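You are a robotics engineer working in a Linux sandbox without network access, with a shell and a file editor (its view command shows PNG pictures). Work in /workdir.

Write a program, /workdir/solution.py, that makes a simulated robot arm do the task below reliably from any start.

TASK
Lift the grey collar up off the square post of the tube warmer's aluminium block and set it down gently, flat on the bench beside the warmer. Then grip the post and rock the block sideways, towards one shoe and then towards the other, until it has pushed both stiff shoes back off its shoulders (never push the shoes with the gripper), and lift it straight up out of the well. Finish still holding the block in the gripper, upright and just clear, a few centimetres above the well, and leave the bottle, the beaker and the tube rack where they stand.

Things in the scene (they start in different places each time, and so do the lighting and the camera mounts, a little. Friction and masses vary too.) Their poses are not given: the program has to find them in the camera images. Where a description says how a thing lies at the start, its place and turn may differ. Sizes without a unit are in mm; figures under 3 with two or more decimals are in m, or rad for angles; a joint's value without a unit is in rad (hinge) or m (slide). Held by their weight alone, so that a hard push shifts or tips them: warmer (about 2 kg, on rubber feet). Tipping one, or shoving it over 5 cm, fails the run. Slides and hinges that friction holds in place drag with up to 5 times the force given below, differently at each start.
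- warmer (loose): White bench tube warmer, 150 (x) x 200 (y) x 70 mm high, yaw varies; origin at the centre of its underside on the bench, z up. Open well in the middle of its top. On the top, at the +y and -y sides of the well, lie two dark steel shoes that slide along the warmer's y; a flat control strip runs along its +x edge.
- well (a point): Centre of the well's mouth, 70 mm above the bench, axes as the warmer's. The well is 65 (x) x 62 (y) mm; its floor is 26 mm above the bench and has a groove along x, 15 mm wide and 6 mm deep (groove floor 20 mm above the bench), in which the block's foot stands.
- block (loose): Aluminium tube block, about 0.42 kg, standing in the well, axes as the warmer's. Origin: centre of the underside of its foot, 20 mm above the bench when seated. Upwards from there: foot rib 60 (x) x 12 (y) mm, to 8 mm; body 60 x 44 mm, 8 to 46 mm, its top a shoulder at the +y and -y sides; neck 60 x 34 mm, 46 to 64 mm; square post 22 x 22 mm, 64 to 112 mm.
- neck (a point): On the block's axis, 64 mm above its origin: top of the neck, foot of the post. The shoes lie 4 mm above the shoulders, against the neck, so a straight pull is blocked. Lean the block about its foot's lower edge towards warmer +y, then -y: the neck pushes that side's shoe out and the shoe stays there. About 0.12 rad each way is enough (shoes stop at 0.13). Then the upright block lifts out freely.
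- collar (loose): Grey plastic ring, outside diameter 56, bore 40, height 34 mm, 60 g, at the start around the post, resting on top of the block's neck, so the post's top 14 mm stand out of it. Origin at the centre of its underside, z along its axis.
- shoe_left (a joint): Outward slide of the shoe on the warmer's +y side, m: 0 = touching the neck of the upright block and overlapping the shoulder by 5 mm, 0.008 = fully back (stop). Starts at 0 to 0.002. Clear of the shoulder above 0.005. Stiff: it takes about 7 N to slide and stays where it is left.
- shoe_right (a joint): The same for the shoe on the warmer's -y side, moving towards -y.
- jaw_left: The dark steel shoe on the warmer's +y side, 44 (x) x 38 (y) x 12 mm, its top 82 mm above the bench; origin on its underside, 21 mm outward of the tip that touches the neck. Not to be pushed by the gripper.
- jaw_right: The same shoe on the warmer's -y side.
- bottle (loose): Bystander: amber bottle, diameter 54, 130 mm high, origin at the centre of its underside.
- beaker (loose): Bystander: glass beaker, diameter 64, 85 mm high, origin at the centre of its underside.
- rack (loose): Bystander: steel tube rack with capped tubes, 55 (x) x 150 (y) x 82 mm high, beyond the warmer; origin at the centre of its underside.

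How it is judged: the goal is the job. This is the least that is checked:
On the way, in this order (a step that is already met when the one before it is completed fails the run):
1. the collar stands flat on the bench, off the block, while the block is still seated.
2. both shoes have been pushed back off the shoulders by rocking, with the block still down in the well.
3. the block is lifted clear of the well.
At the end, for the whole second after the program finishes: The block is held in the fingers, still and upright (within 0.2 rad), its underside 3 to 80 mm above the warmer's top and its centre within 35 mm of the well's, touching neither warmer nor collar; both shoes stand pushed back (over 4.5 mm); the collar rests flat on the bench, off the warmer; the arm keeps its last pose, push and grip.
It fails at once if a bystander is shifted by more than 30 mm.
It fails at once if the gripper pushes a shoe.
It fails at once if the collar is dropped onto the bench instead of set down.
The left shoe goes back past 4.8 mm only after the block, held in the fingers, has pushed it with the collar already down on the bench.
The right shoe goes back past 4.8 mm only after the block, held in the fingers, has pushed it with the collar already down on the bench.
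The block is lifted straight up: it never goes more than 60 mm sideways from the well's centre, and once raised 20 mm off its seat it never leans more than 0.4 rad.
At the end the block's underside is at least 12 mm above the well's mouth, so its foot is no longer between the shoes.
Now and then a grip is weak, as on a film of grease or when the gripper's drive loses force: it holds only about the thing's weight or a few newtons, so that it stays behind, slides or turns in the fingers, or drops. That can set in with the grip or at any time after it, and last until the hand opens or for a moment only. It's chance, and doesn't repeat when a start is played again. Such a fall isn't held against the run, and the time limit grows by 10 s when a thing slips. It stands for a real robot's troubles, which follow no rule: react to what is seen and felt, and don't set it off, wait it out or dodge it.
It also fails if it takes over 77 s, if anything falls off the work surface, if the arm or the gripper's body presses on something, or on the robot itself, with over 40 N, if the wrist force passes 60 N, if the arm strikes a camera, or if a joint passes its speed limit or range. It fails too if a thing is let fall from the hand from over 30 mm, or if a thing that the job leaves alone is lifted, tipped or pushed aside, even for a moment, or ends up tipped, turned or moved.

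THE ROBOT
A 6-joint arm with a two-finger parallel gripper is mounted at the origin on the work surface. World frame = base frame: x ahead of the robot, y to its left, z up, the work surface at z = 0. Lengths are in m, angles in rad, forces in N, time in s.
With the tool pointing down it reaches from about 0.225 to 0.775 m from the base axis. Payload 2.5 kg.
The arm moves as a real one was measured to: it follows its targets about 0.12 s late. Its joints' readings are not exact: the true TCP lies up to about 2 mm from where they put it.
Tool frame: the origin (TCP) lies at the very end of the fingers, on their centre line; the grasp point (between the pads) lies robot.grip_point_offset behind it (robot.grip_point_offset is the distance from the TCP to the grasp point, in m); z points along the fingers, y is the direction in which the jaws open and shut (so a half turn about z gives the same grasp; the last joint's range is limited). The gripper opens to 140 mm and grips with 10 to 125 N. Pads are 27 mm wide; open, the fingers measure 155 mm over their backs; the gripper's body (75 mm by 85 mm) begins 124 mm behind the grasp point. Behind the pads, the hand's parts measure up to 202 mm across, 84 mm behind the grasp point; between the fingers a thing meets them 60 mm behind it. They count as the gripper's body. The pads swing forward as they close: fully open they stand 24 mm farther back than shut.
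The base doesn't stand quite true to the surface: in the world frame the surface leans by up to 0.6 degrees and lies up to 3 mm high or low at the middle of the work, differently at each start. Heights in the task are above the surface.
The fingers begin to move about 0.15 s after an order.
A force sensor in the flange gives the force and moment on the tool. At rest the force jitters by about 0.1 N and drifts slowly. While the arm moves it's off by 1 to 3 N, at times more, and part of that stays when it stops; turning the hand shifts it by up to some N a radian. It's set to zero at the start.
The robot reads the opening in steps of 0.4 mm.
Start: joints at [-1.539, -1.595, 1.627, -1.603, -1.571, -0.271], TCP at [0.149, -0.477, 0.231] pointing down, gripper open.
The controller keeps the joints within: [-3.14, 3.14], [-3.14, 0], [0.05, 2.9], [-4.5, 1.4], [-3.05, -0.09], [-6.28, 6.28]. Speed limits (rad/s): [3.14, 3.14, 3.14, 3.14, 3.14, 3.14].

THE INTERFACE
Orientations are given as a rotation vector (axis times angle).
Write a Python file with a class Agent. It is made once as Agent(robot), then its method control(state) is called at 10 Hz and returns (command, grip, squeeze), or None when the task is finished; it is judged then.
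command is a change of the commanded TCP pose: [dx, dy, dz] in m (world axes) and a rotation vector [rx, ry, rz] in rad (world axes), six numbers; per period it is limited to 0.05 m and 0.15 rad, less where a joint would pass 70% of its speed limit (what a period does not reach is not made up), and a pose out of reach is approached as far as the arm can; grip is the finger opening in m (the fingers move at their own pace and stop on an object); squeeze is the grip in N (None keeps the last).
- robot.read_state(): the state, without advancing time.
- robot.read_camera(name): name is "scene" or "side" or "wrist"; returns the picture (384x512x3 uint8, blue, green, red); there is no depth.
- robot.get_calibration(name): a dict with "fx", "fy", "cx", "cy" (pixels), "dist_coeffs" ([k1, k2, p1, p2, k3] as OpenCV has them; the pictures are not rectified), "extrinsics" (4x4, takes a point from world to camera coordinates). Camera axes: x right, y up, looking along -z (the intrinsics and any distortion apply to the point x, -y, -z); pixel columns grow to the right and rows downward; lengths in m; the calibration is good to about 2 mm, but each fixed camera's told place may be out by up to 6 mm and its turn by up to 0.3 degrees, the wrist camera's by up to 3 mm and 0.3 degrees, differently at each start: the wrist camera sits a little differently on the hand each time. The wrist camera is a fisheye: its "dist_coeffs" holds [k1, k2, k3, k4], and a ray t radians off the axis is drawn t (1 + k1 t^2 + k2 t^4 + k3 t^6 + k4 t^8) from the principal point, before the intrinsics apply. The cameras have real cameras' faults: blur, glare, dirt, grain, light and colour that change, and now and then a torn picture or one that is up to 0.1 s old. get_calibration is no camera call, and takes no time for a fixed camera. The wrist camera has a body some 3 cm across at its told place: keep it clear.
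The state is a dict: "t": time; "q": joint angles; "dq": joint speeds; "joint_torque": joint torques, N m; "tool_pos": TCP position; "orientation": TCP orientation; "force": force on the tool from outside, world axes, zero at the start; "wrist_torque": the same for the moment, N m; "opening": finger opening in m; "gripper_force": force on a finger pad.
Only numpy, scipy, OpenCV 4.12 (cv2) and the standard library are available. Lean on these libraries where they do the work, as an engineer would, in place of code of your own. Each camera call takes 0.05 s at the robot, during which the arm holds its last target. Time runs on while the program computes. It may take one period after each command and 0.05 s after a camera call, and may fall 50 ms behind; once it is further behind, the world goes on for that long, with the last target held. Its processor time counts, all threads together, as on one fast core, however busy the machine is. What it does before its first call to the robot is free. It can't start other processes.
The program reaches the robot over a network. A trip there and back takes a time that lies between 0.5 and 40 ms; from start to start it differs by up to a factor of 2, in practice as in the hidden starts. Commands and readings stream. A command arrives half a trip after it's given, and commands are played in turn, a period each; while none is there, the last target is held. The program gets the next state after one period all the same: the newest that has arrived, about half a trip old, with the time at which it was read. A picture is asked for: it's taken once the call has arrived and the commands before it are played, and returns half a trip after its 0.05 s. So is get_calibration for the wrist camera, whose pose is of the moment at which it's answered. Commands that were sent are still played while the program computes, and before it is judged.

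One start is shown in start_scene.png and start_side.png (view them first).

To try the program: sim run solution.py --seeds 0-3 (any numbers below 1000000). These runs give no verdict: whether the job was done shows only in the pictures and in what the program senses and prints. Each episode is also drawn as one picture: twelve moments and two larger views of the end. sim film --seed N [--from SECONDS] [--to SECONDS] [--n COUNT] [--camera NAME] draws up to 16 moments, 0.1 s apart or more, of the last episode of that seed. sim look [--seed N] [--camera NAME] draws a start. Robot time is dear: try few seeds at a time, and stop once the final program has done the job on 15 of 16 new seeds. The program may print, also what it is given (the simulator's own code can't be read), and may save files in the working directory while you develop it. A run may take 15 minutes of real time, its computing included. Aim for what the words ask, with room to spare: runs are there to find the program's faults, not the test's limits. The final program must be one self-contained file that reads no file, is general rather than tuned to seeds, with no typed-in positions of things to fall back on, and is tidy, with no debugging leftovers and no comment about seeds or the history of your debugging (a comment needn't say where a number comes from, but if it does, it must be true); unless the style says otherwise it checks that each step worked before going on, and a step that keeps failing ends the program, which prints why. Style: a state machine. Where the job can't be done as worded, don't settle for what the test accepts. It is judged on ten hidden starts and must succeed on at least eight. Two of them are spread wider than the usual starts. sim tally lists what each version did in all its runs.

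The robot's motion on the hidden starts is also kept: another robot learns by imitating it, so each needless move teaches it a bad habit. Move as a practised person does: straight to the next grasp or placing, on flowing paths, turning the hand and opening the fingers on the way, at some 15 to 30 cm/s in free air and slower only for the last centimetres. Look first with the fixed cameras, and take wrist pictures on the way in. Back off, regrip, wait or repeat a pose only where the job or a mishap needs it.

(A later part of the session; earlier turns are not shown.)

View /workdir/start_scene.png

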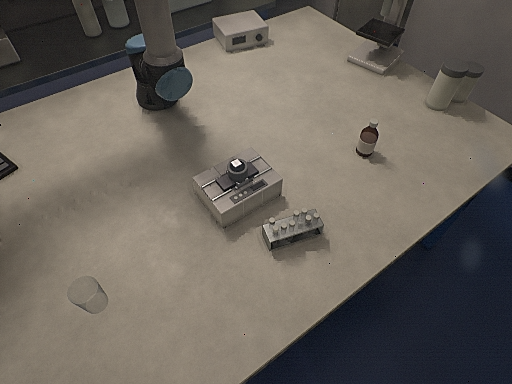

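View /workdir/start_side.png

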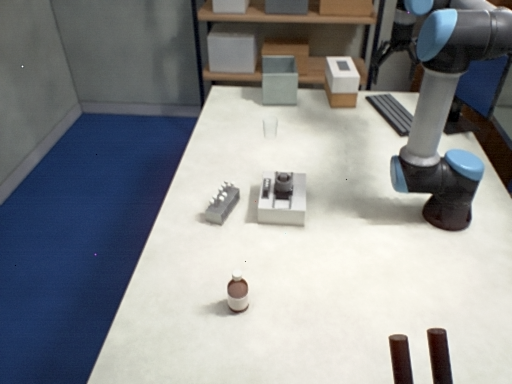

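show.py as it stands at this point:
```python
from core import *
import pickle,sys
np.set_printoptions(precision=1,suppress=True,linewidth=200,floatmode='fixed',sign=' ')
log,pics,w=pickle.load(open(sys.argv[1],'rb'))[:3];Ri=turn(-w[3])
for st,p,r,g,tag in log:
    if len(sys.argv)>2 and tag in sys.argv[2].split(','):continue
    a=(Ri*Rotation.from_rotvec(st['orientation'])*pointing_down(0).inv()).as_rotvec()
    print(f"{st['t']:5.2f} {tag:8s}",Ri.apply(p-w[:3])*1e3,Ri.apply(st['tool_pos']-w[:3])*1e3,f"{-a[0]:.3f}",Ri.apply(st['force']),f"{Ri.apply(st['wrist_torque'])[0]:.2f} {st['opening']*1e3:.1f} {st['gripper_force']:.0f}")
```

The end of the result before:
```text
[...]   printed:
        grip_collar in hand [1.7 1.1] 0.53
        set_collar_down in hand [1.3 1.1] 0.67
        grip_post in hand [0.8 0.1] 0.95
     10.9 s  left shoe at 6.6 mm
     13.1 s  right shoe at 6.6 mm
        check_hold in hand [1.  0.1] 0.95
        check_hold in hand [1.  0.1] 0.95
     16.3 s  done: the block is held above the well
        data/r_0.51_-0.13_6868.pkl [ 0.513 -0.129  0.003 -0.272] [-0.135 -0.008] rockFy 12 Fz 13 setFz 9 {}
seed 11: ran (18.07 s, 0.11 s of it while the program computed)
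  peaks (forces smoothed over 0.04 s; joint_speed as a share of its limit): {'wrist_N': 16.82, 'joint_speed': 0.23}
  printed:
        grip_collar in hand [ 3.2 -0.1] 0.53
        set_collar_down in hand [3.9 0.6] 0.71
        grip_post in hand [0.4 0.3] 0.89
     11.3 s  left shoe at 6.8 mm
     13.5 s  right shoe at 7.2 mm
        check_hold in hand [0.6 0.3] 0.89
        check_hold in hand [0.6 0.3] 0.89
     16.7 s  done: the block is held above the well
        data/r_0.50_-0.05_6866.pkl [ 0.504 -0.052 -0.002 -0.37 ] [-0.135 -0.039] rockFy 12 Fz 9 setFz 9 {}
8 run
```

```bash
cd /workdir; python3 show.py data/r_0.47_0.03_*.pkl approach,rock,lift,check_hold,approach_post|tail -42; python3 show.py data/r_0.63_-0.05_*.pkl | grep -E 'rock|lift'; python3 show.py data/r_0.56_-0.02_*.pkl | grep -E 'rock|lift|grip_post'
```

```text
 3.58 grip_collar [  0.1  -0.8 114.2] [ -0.0  -5.5 141.5] 0.000 [ 5.2 -0.4  1.0] -0.01 85.0 0
 3.67 grip_collar [  0.2  -0.1 101.6] [  0.2  -3.3 130.3] 0.000 [ 6.6  0.0  0.7] 0.02 85.0 0
 3.77 grip_collar [  0.2   0.1  93.9] [  0.2  -1.4 117.3] 0.000 [ 5.5 -0.8  0.8] 0.03 85.0 0
 3.88 grip_collar [  0.2   0.1  91.4] [  0.2  -0.4 105.1] -0.000 [ 6.0 -1.1 -0.8] 0.03 85.0 0
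 3.98 grip_collar [  0.2   0.1  91.4] [ 0.0 -0.0 96.6] -0.000 [ 5.8  0.5 -0.9] 0.02 85.0 0
 4.08 grip_collar [  0.2   0.1  91.4] [  0.1   0.1  92.6] -0.000 [ 4.7  0.0 -0.1] 0.02 85.0 0
 4.17 grip_collar [  0.2   0.1  91.4] [  0.1   0.1  91.6] -0.000 [ 5.3 -0.2 -0.4] 0.01 77.2 0
 4.28 grip_collar [  0.2   0.1  91.4] [  0.2   0.1  91.5] -0.000 [ 5.2  0.6  5.8] 0.24 55.2 15
 4.38 carry_collar [  0.2   0.1  94.1] [  0.3   0.0  91.6] 0.000 [ 5.1  0.3  3.1] 0.20 55.2 15
 4.53 carry_collar [   0.2    0.1  102.3] [  0.2   0.1  91.7] -0.000 [ 5.6  0.3 -0.7] 0.01 55.2 15
 4.63 carry_collar [   0.2    0.1  115.9] [-0.0  0.1 94.2] -0.000 [ 5.8  0.1 -1.2] 0.01 55.2 15
 4.73 carry_collar [   0.2    0.1  133.2] [ -0.0   0.2 101.3] -0.000 [ 5.9 -0.2 -2.4] 0.01 55.2 15
 4.83 carry_collar [   0.2    0.1  146.0] [   0.1    0.1  113.5] -0.000 [ 6.5  0.7 -1.3] 0.00 55.2 15
 4.93 carry_collar [ -0.1   0.1 153.5] [  0.3  -0.0 128.9] -0.000 [ 5.6  0.5  0.4] 0.01 55.2 15
 5.03 carry_collar [ -6.9   1.1 158.6] [  0.4  -0.1 142.2] 0.000 [ 5.6 -0.1  0.2] 0.00 55.2 15
 5.13 carry_collar [-20.5   3.2 161.9] [ -0.8   0.1 151.1] 0.000 [ 6.3 -0.3 -0.6] -0.01 55.2 15
 5.23 carry_collar [-39.8   6.1 163.7] [ -6.7   1.0 156.9] -0.000 [ 6.6 -0.6 -0.5] -0.01 55.2 15
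 5.33 carry_collar [-63.2   9.6 164.3] [-18.8   2.8 160.8] -0.000 [ 5.7  0.0 -0.8] -0.01 55.2 15
 5.43 carry_collar [-85.5  13.0 161.8] [-36.7   5.4 163.2] -0.000 [ 6.3 -0.8 -0.2] -0.00 55.2 15
 5.53 carry_collar [-103.4   15.7  152.2] [-58.3   8.6 164.0] -0.000 [ 5.4 -0.8 -1.2] 0.01 55.2 15
 5.63 carry_collar [-117.6   17.8  134.8] [-80.0  11.9 161.7] 0.000 [ 5.4 -0.5  1.5] 0.02 55.2 15
 5.73 carry_collar [-126.7   19.2  112.9] [-98.5  14.6 153.2] 0.001 [ 4.8  0.4  0.0] 0.02 55.2 15
 5.83 carry_collar [-131.8   19.9   89.6] [-113.2   16.9  137.7] 0.001 [ 5.8  0.6  0.2] 0.03 55.2 15
 5.93 carry_collar [-134.1   20.3   68.5] [-123.3   18.4  117.3] 0.000 [ 5.5 -0.4  0.6] 0.03 55.2 15
 6.03 carry_collar [-134.9   20.4   52.7] [-129.6   19.4   94.9] 0.000 [ 5.3 -1.0 -1.0] 0.02 55.2 15
 6.13 carry_collar [-135.0   20.4   42.4] [-132.9   20.0   73.9] -0.000 [ 5.7 -0.3 -1.2] 0.02 55.2 15
 6.23 set_collar_down [-135.0   20.4   35.3] [-134.4   20.3   57.2] -0.000 [ 5.5  0.7 -0.9] 0.02 55.2 15
 6.39 set_collar_down [-135.0   20.4   27.0] [-135.1   20.5   42.9] -0.000 [ 5.9  0.2 -0.2] 0.01 55.2 15
 6.49 set_collar_down [-135.0   20.4   18.6] [-134.9   20.4   36.5] 0.000 [ 6.0 -0.7  0.1] 0.01 54.5 8
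 6.59 set_collar_down [-135.0   20.4   11.9] [-134.9   20.4   28.7] 0.000 [ 6.1 -0.4 -0.7] 0.01 53.7 21
 6.69 set_collar_down [-135.0   20.4    9.4] [-135.0   20.4   20.6] -0.000 [ 6.1  0.4 -1.2] 0.01 53.7 21
 6.79 set_collar_down [-135.0   20.4    8.9] [-135.1   20.5   14.0] -0.000 [ 5.7 -0.1 -1.0] 0.02 53.7 21
 6.89 set_collar_down [-135.0   20.4    8.4] [-135.1   20.5   10.5] -0.000 [ 6.2 -0.3 -0.5] 0.02 53.7 21
 6.99 set_collar_down [-135.0   20.4   10.1] [-134.1   19.9   10.1] 0.001 [  1.7   2.7  31.6] 1.45 53.7 24
 7.09 set_collar_down [-135.0   20.4   10.1] [-133.8   19.7   10.1] 0.002 [  1.1   3.3  30.5] 1.45 53.7 24
 7.19 set_collar_down [-135.0   20.4   10.1] [-134.3   20.0   10.3] 0.001 [ 6.7 -0.6  4.9] -0.15 53.7 22
 7.29 set_collar_down [-135.0   20.4   10.1] [-134.8   20.3   10.2] 0.000 [ 5.6  0.1 -0.7] 0.03 61.5 0
 9.06 grip_post [  0.0   0.0  93.0] [-5.0  0.1 95.8] -0.000 [ 6.6 -0.2 -0.1] 0.01 48.1 0
 9.16 grip_post [  0.0   0.0  93.0] [-1.3  0.0 93.6] -0.000 [ 6.0 -0.3 -0.2] 0.00 48.1 0
 9.26 grip_post [  0.0   0.0  93.0] [-0.3  0.0 93.1] -0.000 [ 5.4  0.3 -0.1] 0.01 48.1 0
 9.36 grip_post [  0.0   0.0  93.0] [-0.1  0.0 93.0] -0.000 [ 5.5  0.4  0.1] 0.01 40.3 0
 9.46 grip_post [  0.0   0.0  93.0] [ 0.2 -0.1 93.3] 0.000 [ 3.8  1.5  5.2] 0.36 19.0 98
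10.18 rock     [  0.0   0.2  92.9] [  0.2   0.0  93.3] 0.000 [-1.2 -2.0  3.7] -0.03 19.0 98
10.33 rock     [-0.0  0.9 92.8] [  0.2   0.0  93.4] 0.000 [-1.3 -1.9  4.0] 0.01 19.0 98
10.43 rock     [  0.0   1.9  92.7] [  0.2   0.2  93.3] 0.003 [-2.0 -1.5  5.0] 0.05 19.0 98
10.53 rock     [  0.0   3.1  92.7] [  0.2   0.7  93.3] 0.010 [-2.1 -1.4  6.0] 0.00 19.0 98
10.63 rock     [  0.0   4.4  92.7] [  0.3   1.6  93.4] 0.021 [-2.3 -2.3  7.1] -0.19 19.0 99
10.73 rock     [-0.0  5.8 92.6] [  0.3   2.2  93.4] 0.035 [-1.6 -7.4  7.4] -1.78 19.0 99
10.83 rock     [  0.0   7.1  92.5] [  0.4   3.0  93.4] 0.052 [-2.0 -8.2  7.5] -2.21 19.0 99
10.93 rock     [-0.0  8.3 92.4] [  0.4   4.3  93.4] 0.068 [-2.2 -8.9  7.7] -2.42 19.0 99
11.03 rock     [  0.0   9.3  92.3] [  0.4   5.6  93.4] 0.084 [-2.2 -9.0  8.5] -2.60 19.0 99
11.13 rock     [-0.0 10.0 92.2] [  0.4   6.8  93.3] 0.099 [-2.2 -9.3  8.0] -2.79 19.0 99
11.23 rock     [-0.0 10.2 92.2] [  0.4   7.7  93.3] 0.111 [ -1.9 -10.1   8.9] -3.01 19.0 99
11.33 rock     [-0.0 10.2 92.2] [  0.5   8.3  93.3] 0.120 [ -2.3 -10.6  10.1] -3.24 19.0 99
11.43 rock     [-0.0 10.2 92.2] [  0.5   8.6  93.3] 0.124 [ -3.4 -10.7  11.0] -3.28 19.0 99
11.53 rock     [  0.0  10.0  92.1] [  0.5   8.7  93.3] 0.126 [ -3.1 -10.4  11.2] -3.23 19.0 99
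11.70 rock     [  0.0   9.6  92.1] [  0.5   8.6  93.3] 0.125 [-3.0 -9.9 10.9] -3.16 19.0 99
11.80 rock     [-0.0  8.8 92.1] [  0.5   8.6  93.3] 0.124 [-3.5 -9.7 10.8] -3.05 19.0 99
11.90 rock     [-0.0  7.9 92.1] [  0.5   8.4  93.2] 0.118 [-2.5 -8.0 10.4] -2.49 19.0 99
12.00 rock     [  0.0   6.7  92.0] [  0.6   8.1  93.2] 0.110 [-1.4 -5.0 10.6] -1.60 19.0 99
12.10 rock     [  0.0   5.4  92.0] [  0.6   7.4  93.2] 0.098 [-1.5 -4.2 11.1] -1.53 19.0 99
12.20 rock     [  0.0   3.9  91.9] [  0.7   6.3  93.2] 0.085 [-1.7 -3.9 12.3] -1.31 19.0 99
12.30 rock     [-0.0  2.4 91.9] [  0.7   5.1  93.3] 0.069 [-2.9 -3.6 12.7] -1.16 19.0 99
12.40 rock     [  0.0   0.8  91.8] [  0.7   3.8  93.2] 0.052 [-1.9 -3.6 13.8] -0.95 19.0 99
12.50 rock     [-0.0 -0.8 91.8] [  0.7   2.3  93.2] 0.034 [-2.6 -2.9 14.0] -0.72 19.0 100
12.60 rock     [ 0.0 -2.4 91.9] [  0.7   0.9  93.2] 0.015 [-2.9 -2.9 15.1] -0.50 19.0 100
12.70 rock     [-0.0 -3.9 91.9] [ 0.7 -0.6 93.1] -0.005 [-2.9 -2.2 14.3] -0.24 19.0 100
12.80 rock     [-0.0 -5.4 92.0] [ 0.7 -1.4 93.2] -0.025 [-1.7  5.3 14.5] 2.27 19.0 100
12.90 rock     [-0.0 -6.7 92.0] [ 0.8 -2.3 93.2] -0.045 [-1.3  7.1 13.0] 2.90 19.0 99
13.00 rock     [ 0.0 -7.9 91.9] [ 0.8 -3.7 93.3] -0.063 [-1.3  6.8 12.9] 3.04 19.0 99
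13.10 rock     [ 0.0 -8.8 91.9] [ 0.7 -4.9 93.3] -0.079 [-1.4  7.7 12.6] 3.22 19.0 99
13.20 rock     [-0.0 -9.6 91.9] [ 0.7 -6.1 93.3] -0.094 [-0.8  8.0 12.3] 3.40 19.0 99
13.30 rock     [ -0.0 -10.0  91.8] [ 0.7 -7.0 93.2] -0.106 [-0.8  7.7 12.9] 3.52 19.0 99
13.40 rock     [  0.0 -10.2  91.8] [ 0.8 -7.8 93.2] -0.115 [-1.1  7.9 13.0] 3.62 19.0 99
13.50 rock     [  0.0 -10.2  91.8] [ 0.7 -8.3 93.2] -0.122 [-1.1  8.0 13.3] 3.74 19.0 99
13.60 rock     [  0.0 -10.2  91.8] [ 0.8 -8.5 93.2] -0.125 [-1.1  8.5 13.5] 3.78 19.0 99
13.70 rock     [ -0.0 -10.6  91.8] [ 0.8 -8.5 93.2] -0.126 [-0.8  8.3 13.1] 3.72 19.0 99
13.87 rock     [ -0.0 -11.3  91.8] [ 0.8 -8.5 93.2] -0.126 [-0.7  8.3 13.3] 3.74 19.0 99
13.97 rock     [ -0.0 -12.1  91.8] [ 0.8 -8.7 93.2] -0.128 [-0.9  9.2 14.2] 4.13 19.0 100
14.07 rock     [ -0.0 -12.4  91.8] [ 0.8 -9.1 93.2] -0.131 [-1.0 10.4 14.2] 4.76 19.0 100
14.17 rock     [ -0.0 -12.4  91.8] [ 0.8 -9.5 93.2] -0.134 [-1.4 12.4 14.9] 5.40 19.0 100
14.27 rock     [ -0.0 -12.4  91.8] [ 0.8 -9.8 93.3] -0.137 [-0.9 13.0 15.0] 5.72 19.0 100
14.37 rock     [  0.0 -12.2  91.8] [ 0.8 -9.9 93.3] -0.137 [-1.0 13.2 14.8] 5.75 19.0 100
14.53 rock     [  0.0 -11.5  91.8] [ 0.8 -9.8 93.3] -0.137 [-1.3 13.0 14.9] 5.70 19.0 100
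14.63 rock     [  0.0 -10.5  91.9] [ 0.8 -9.7 93.2] -0.134 [-0.7 12.3 14.2] 5.36 19.0 100
14.73 rock     [-0.0 -9.2 91.9] [ 0.8 -9.5 93.2] -0.127 [-0.8  9.4 13.4] 4.44 19.0 100
14.83 rock     [ 0.0 -7.8 91.9] [ 0.8 -9.1 93.2] -0.116 [-1.1  4.9 14.0] 3.11 19.0 100
14.93 rock     [ 0.0 -6.2 91.9] [ 0.8 -8.6 93.2] -0.102 [-1.5  0.7 13.7] 1.69 19.0 100
15.03 rock     [-0.0 -4.7 91.8] [ 0.8 -7.5 93.2] -0.087 [-1.5  1.3 14.0] 1.49 19.0 100
15.13 rock     [ 0.0 -3.2 91.8] [ 0.8 -6.1 93.2] -0.071 [-1.5 -0.3 14.0] 1.06 19.0 100
15.23 rock     [ 0.0 -1.9 91.7] [ 0.9 -4.7 93.2] -0.054 [-2.1 -1.0 14.2] 0.69 19.0 100
15.33 rock     [-0.0 -0.9 91.7] [ 0.9 -3.4 93.2] -0.038 [-1.1 -1.4 13.2] 0.29 19.0 100
15.43 rock     [ 0.0 -0.2 91.6] [ 0.9 -2.3 93.1] -0.024 [-1.0 -1.9 13.8] -0.04 19.0 100
15.53 rock     [  0.0   0.0  91.6] [ 0.9 -1.3 93.1] -0.013 [-1.6 -2.7 14.0] -0.34 19.0 100
15.63 lift     [  0.0   0.0  91.6] [ 0.9 -0.7 93.1] -0.005 [-1.6 -3.5 14.1] -0.57 19.0 100
15.73 lift     [  0.0   0.0  93.6] [ 0.9 -0.4 93.1] -0.001 [-1.6 -3.8 14.6] -0.63 19.0 100
15.83 lift     [  0.0   0.0  95.6] [ 0.8 -0.3 93.2] 0.000 [-0.1 -3.6  8.9] -0.60 19.0 99
15.93 lift     [  0.0   0.0  97.6] [ 0.1 -0.1 93.5] 0.000 [-1.2 -2.4 -4.6] -0.12 19.0 98
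16.03 lift     [  0.0   0.0  99.6] [-0.4  0.1 94.7] -0.000 [-0.9 -2.0 -5.4] -0.11 19.0 98
16.13 lift     [   0.0    0.0  102.7] [-0.4  0.1 96.6] -0.000 [-0.7 -2.5 -5.4] -0.13 19.0 98
16.23 lift     [   0.0    0.0  108.4] [-0.4  0.1 98.7] -0.000 [-0.7 -1.9 -6.1] -0.13 19.0 98
16.33 lift     [   0.0    0.0  116.7] [ -0.5   0.0 101.8] -0.000 [-0.4 -2.6 -5.9] -0.15 19.0 98
16.43 lift     [   0.0    0.0  127.3] [ -0.5   0.1 107.0] -0.000 [ 0.1 -2.3 -6.3] -0.12 19.0 98
16.53 lift     [   0.0    0.0  138.4] [ -0.4   0.1 114.7] -0.000 [-0.7 -1.9 -6.0] -0.11 19.0 98
16.63 lift     [   0.0    0.0  149.5] [ -0.4   0.1 124.5] -0.000 [-1.5 -2.1 -5.4] -0.09 19.0 98
16.73 lift     [   0.0    0.0  160.5] [ -0.3   0.0 135.3] -0.000 [-0.6 -2.3 -5.3] -0.12 19.0 98
16.83 lift     [   0.0    0.0  169.5] [ -0.3   0.0 146.4] -0.000 [-1.2 -2.5 -5.1] -0.11 19.0 98
16.93 lift     [   0.0    0.0  175.9] [ -0.2   0.0 157.2] -0.000 [-0.7 -2.1 -4.5] -0.09 19.0 98
17.03 lift     [   0.0    0.0  179.7] [ -0.2   0.0 166.5] -0.000 [-0.7 -2.0 -4.7] -0.16 19.0 98
17.13 lift     [   0.0    0.0  181.0] [ -0.2   0.0 173.4] -0.000 [-0.6 -2.3 -4.3] -0.10 19.0 98
 9.35 grip_post [  0.0   0.0  93.0] [-5.1  0.1 95.9] -0.000 [-0.7  3.0 -1.2] -0.03 48.1 0
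 9.45 grip_post [  0.0   0.0  93.0] [-1.4  0.1 93.7] -0.000 [-1.0  2.3 -0.7] -0.01 48.1 0
 9.55 grip_post [  0.0   0.0  93.0] [-0.3  0.0 93.0] -0.000 [-0.7  2.1 -0.5] -0.01 48.1 0
 9.65 grip_post [  0.0   0.0  93.0] [-0.1 -0.0 93.0] -0.000 [-1.1  2.1 -0.5] -0.01 40.3 0
 9.75 grip_post [  0.0   0.0  93.0] [ 0.2 -0.1 93.3] 0.000 [-3.0  3.7  3.2] 0.37 19.0 98
 9.85 rock     [  0.0   0.2  92.9] [ 0.2 -0.1 93.4] 0.000 [-1.7  2.8  4.5] 0.17 19.0 98
10.02 rock     [  0.0   0.9  92.8] [ 0.2 -0.1 93.4] 0.001 [-1.8  3.1  4.6] 0.23 19.0 98
10.12 rock     [-0.0  1.9 92.8] [  0.2   0.1  93.3] 0.004 [-2.4  3.0  5.9] 0.33 19.0 98
10.22 rock     [-0.0  3.1 92.8] [  0.2   0.6  93.3] 0.010 [-2.5  3.5  6.5] 0.31 19.0 98
10.32 rock     [-0.0  4.4 92.7] [  0.2   1.5  93.3] 0.021 [-2.2  2.9  7.0] 0.19 19.0 98
10.42 rock     [  0.0   5.8  92.7] [  0.3   2.5  93.4] 0.035 [-2.0  2.1  6.6] 0.02 19.0 98
10.52 rock     [-0.0  7.1 92.6] [  0.3   3.2  93.4] 0.052 [-1.3 -4.4  3.7] -2.26 19.0 98
10.62 rock     [-0.0  8.3 92.4] [  0.3   4.1  93.4] 0.069 [-1.1 -5.8  3.7] -2.64 19.0 98
10.72 rock     [-0.0  9.3 92.3] [  0.3   5.3  93.4] 0.085 [-1.5 -6.5  4.5] -2.82 19.0 98
10.82 rock     [  0.0  10.0  92.2] [  0.3   6.6  93.3] 0.100 [-1.2 -5.8  5.5] -2.66 19.0 99
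10.92 rock     [-0.0 10.2 92.1] [  0.3   7.6  93.3] 0.112 [-1.3 -6.2  5.8] -2.79 19.0 99
11.02 rock     [-0.0 10.2 92.1] [  0.4   8.2  93.2] 0.121 [-1.3 -6.4  5.5] -2.91 19.8 80
11.12 rock     [-0.0 10.2 92.1] [  0.4   8.5  93.1] 0.125 [-1.9 -6.7  6.8] -2.92 19.8 74
11.22 rock     [-0.0 10.6 92.0] [  0.4   8.6  93.1] 0.126 [-2.2 -6.6  7.0] -2.86 19.8 74
11.38 rock     [  0.0  11.3  91.9] [  0.4   8.6  93.1] 0.127 [-2.1 -6.9  7.2] -2.86 19.8 74
11.47 rock     [  0.0  12.1  91.8] [  0.4   8.8  93.1] 0.128 [-2.6 -7.9  7.7] -3.18 19.8 74
11.57 rock     [-0.0 12.4 91.8] [  0.4   9.3  93.1] 0.131 [-2.2 -8.6  8.2] -3.48 19.8 74
11.68 rock     [-0.0 12.4 91.8] [  0.5   9.9  93.1] 0.135 [-2.5 -8.6  8.3] -3.77 19.8 74
11.78 rock     [-0.0 12.4 91.8] [  0.5  10.2  93.2] 0.137 [-2.9 -9.2  8.6] -3.94 19.8 74
11.88 rock     [-0.0 12.3 91.7] [  0.5  10.3  93.1] 0.137 [-2.4 -9.3  8.2] -3.99 19.8 74
12.03 rock     [  0.0  11.7  91.7] [  0.5  10.3  93.1] 0.137 [-2.6 -9.3  8.5] -3.92 19.8 74
12.13 rock     [  0.0  10.9  91.6] [  0.5  10.2  93.1] 0.135 [-2.8 -7.4  9.1] -3.56 19.8 74
12.23 rock     [-0.0  9.8 91.6] [  0.5  10.1  93.0] 0.129 [-2.3 -5.5  9.4] -2.89 19.8 74
12.33 rock     [-0.0  8.6 91.6] [  0.5   9.7  92.9] 0.120 [-1.2 -2.2  9.6] -1.94 19.8 74
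12.43 rock     [  0.0   7.1  91.6] [  0.6   9.1  92.8] 0.108 [-1.9 -0.3 10.4] -1.31 19.8 74
12.53 rock     [  0.0   5.5  91.5] [  0.6   8.0  92.7] 0.094 [-1.6  0.0  9.8] -1.07 19.8 74
12.63 rock     [-0.0  3.8 91.4] [  0.6   6.6  92.6] 0.078 [-1.2  1.0  9.6] -0.89 19.8 74
12.73 rock     [-0.0  2.0 91.3] [  0.6   5.1  92.5] 0.060 [-1.5  0.6  9.7] -0.73 19.8 74
12.83 rock     [-0.0  0.2 91.2] [  0.6   3.5  92.4] 0.041 [-1.7  1.0  9.1] -0.59 19.8 74
12.93 rock     [-0.0 -1.5 91.2] [  0.6   1.8  92.3] 0.021 [-1.4  1.1 10.5] -0.41 19.8 74
13.03 rock     [-0.0 -3.2 91.2] [  0.6   0.1  92.1] 0.001 [-1.3  2.4  9.4] -0.20 19.8 74
13.13 rock     [ 0.0 -4.9 91.2] [ 0.6 -1.4 92.1] -0.020 [-1.8  6.7  9.9] 1.21 19.8 74
13.23 rock     [ 0.0 -6.3 91.2] [ 0.6 -2.6 92.0] -0.040 [-1.7  6.9 10.0] 1.56 19.8 74
13.33 rock     [ 0.0 -7.6 91.2] [ 0.6 -4.1 92.0] -0.058 [-1.5  7.7 10.4] 1.70 19.8 74
13.43 rock     [ 0.0 -8.7 91.1] [ 0.6 -5.5 92.0] -0.075 [-1.6  8.4 10.3] 1.84 19.8 74
13.53 rock     [ 0.0 -9.5 91.1] [ 0.6 -6.8 92.0] -0.090 [-1.1  8.6 10.7] 1.98 19.8 74
13.63 rock     [ -0.0 -10.0  91.0] [ 0.6 -7.9 91.9] -0.103 [-1.1  8.6 10.5] 2.09 19.8 74
13.73 rock     [  0.0 -10.2  91.0] [ 0.6 -8.7 91.8] -0.113 [-0.8  8.7 10.4] 2.31 20.1 74
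13.83 rock     [  0.0 -10.2  91.0] [ 0.6 -9.2 91.8] -0.120 [-0.8  9.5 10.9] 2.54 20.1 74
13.93 rock     [  0.0 -10.2  91.0] [ 0.6 -9.4 91.7] -0.123 [-1.1  9.5 10.8] 2.61 20.1 74
14.03 rock     [ -0.0 -10.0  90.9] [ 0.6 -9.5 91.8] -0.124 [-0.7  9.7 10.7] 2.54 20.1 74
14.19 rock     [ 0.0 -9.3 90.9] [ 0.6 -9.4 91.7] -0.123 [-0.8  9.6 10.4] 2.49 20.1 74
14.29 rock     [ 0.0 -8.3 90.9] [ 0.6 -9.3 91.7] -0.121 [-0.5  7.8  9.5] 2.09 20.1 74
14.39 rock     [ 0.0 -7.1 90.9] [ 0.6 -9.1 91.7] -0.113 [-0.2  5.2  8.5] 1.30 20.1 74
14.49 rock     [-0.0 -5.8 90.8] [ 0.5 -8.4 91.6] -0.102 [-0.7  4.2  8.9] 1.10 20.1 74
14.59 rock     [ 0.0 -4.4 90.7] [ 0.6 -7.3 91.6] -0.089 [-0.7  4.1 10.2] 0.97 20.1 74
14.69 rock     [ 0.0 -3.1 90.7] [ 0.5 -6.1 91.6] -0.073 [-0.8  3.6 10.1] 0.84 20.1 74
14.79 rock     [ 0.0 -1.9 90.6] [ 0.5 -4.8 91.5] -0.056 [-1.2  4.0  9.5] 0.73 20.1 74
14.89 rock     [-0.0 -0.9 90.6] [ 0.6 -3.5 91.5] -0.040 [-1.1  4.2  9.8] 0.63 20.1 74
14.99 rock     [-0.0 -0.2 90.5] [ 0.6 -2.3 91.5] -0.026 [-0.8  3.9  9.8] 0.56 20.1 74
15.09 rock     [  0.0   0.0  90.5] [ 0.6 -1.3 91.4] -0.013 [-0.7  4.2  8.9] 0.45 20.1 74
15.19 lift     [  0.0   0.0  90.5] [ 0.6 -0.6 91.4] -0.005 [-0.8  3.4  9.5] 0.40 20.1 74
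15.29 lift     [  0.0   0.0  92.5] [ 0.6 -0.3 91.4] -0.001 [-0.9  3.4  9.1] 0.35 20.1 74
15.39 lift     [  0.0   0.0  94.5] [ 0.5 -0.1 91.5] 0.000 [ 0.4  2.5  2.2] 0.05 20.1 73
15.49 lift     [  0.0   0.0  96.5] [-0.2  0.1 92.0] -0.000 [-1.3  2.1 -5.4] -0.01 20.1 72
15.59 lift     [  0.0   0.0  98.5] [-0.3  0.1 93.7] -0.001 [-0.8  2.4 -4.8] -0.02 20.1 72
15.69 lift     [   0.0    0.0  101.7] [-0.3  0.1 95.7] -0.001 [-0.8  2.3 -4.9] -0.02 20.1 72
15.79 lift     [   0.0    0.0  107.5] [-0.3  0.1 97.8] -0.001 [-0.6  2.6 -5.1] -0.02 20.1 72
15.89 lift     [   0.0    0.0  115.9] [ -0.4   0.2 100.9] -0.001 [-0.7  2.5 -5.4] -0.02 20.1 72
15.99 lift     [   0.0    0.0  126.6] [ -0.4   0.2 106.2] -0.001 [-0.9  2.6 -5.6] -0.01 20.1 72
16.09 lift     [   0.0    0.0  137.8] [ -0.3   0.1 114.0] -0.001 [-0.8  2.9 -5.5] -0.01 20.1 72
16.19 lift     [   0.0    0.0  149.0] [ -0.3   0.1 124.0] -0.001 [-1.0  3.0 -5.5] -0.02 20.1 72
16.29 lift     [   0.0    0.0  160.1] [ -0.2   0.1 134.9] -0.001 [-1.5  2.5 -4.7] -0.02 20.1 72
16.39 lift     [ -0.0  -0.0 169.2] [ -0.2   0.1 146.1] -0.001 [ 0.0  2.8 -5.0] -0.02 20.1 72
16.49 lift     [   0.0    0.0  175.8] [ -0.1   0.1 156.9] -0.000 [-1.4  1.9 -5.2] -0.02 20.1 72
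16.59 lift     [   0.0    0.0  179.7] [ -0.1   0.0 166.4] -0.000 [-0.6  2.4 -5.2] -0.02 20.1 72
16.69 lift     [   0.0    0.0  181.0] [ -0.1   0.0 173.4] -0.000 [-0.9  2.9 -4.6] -0.02 20.1 72
```

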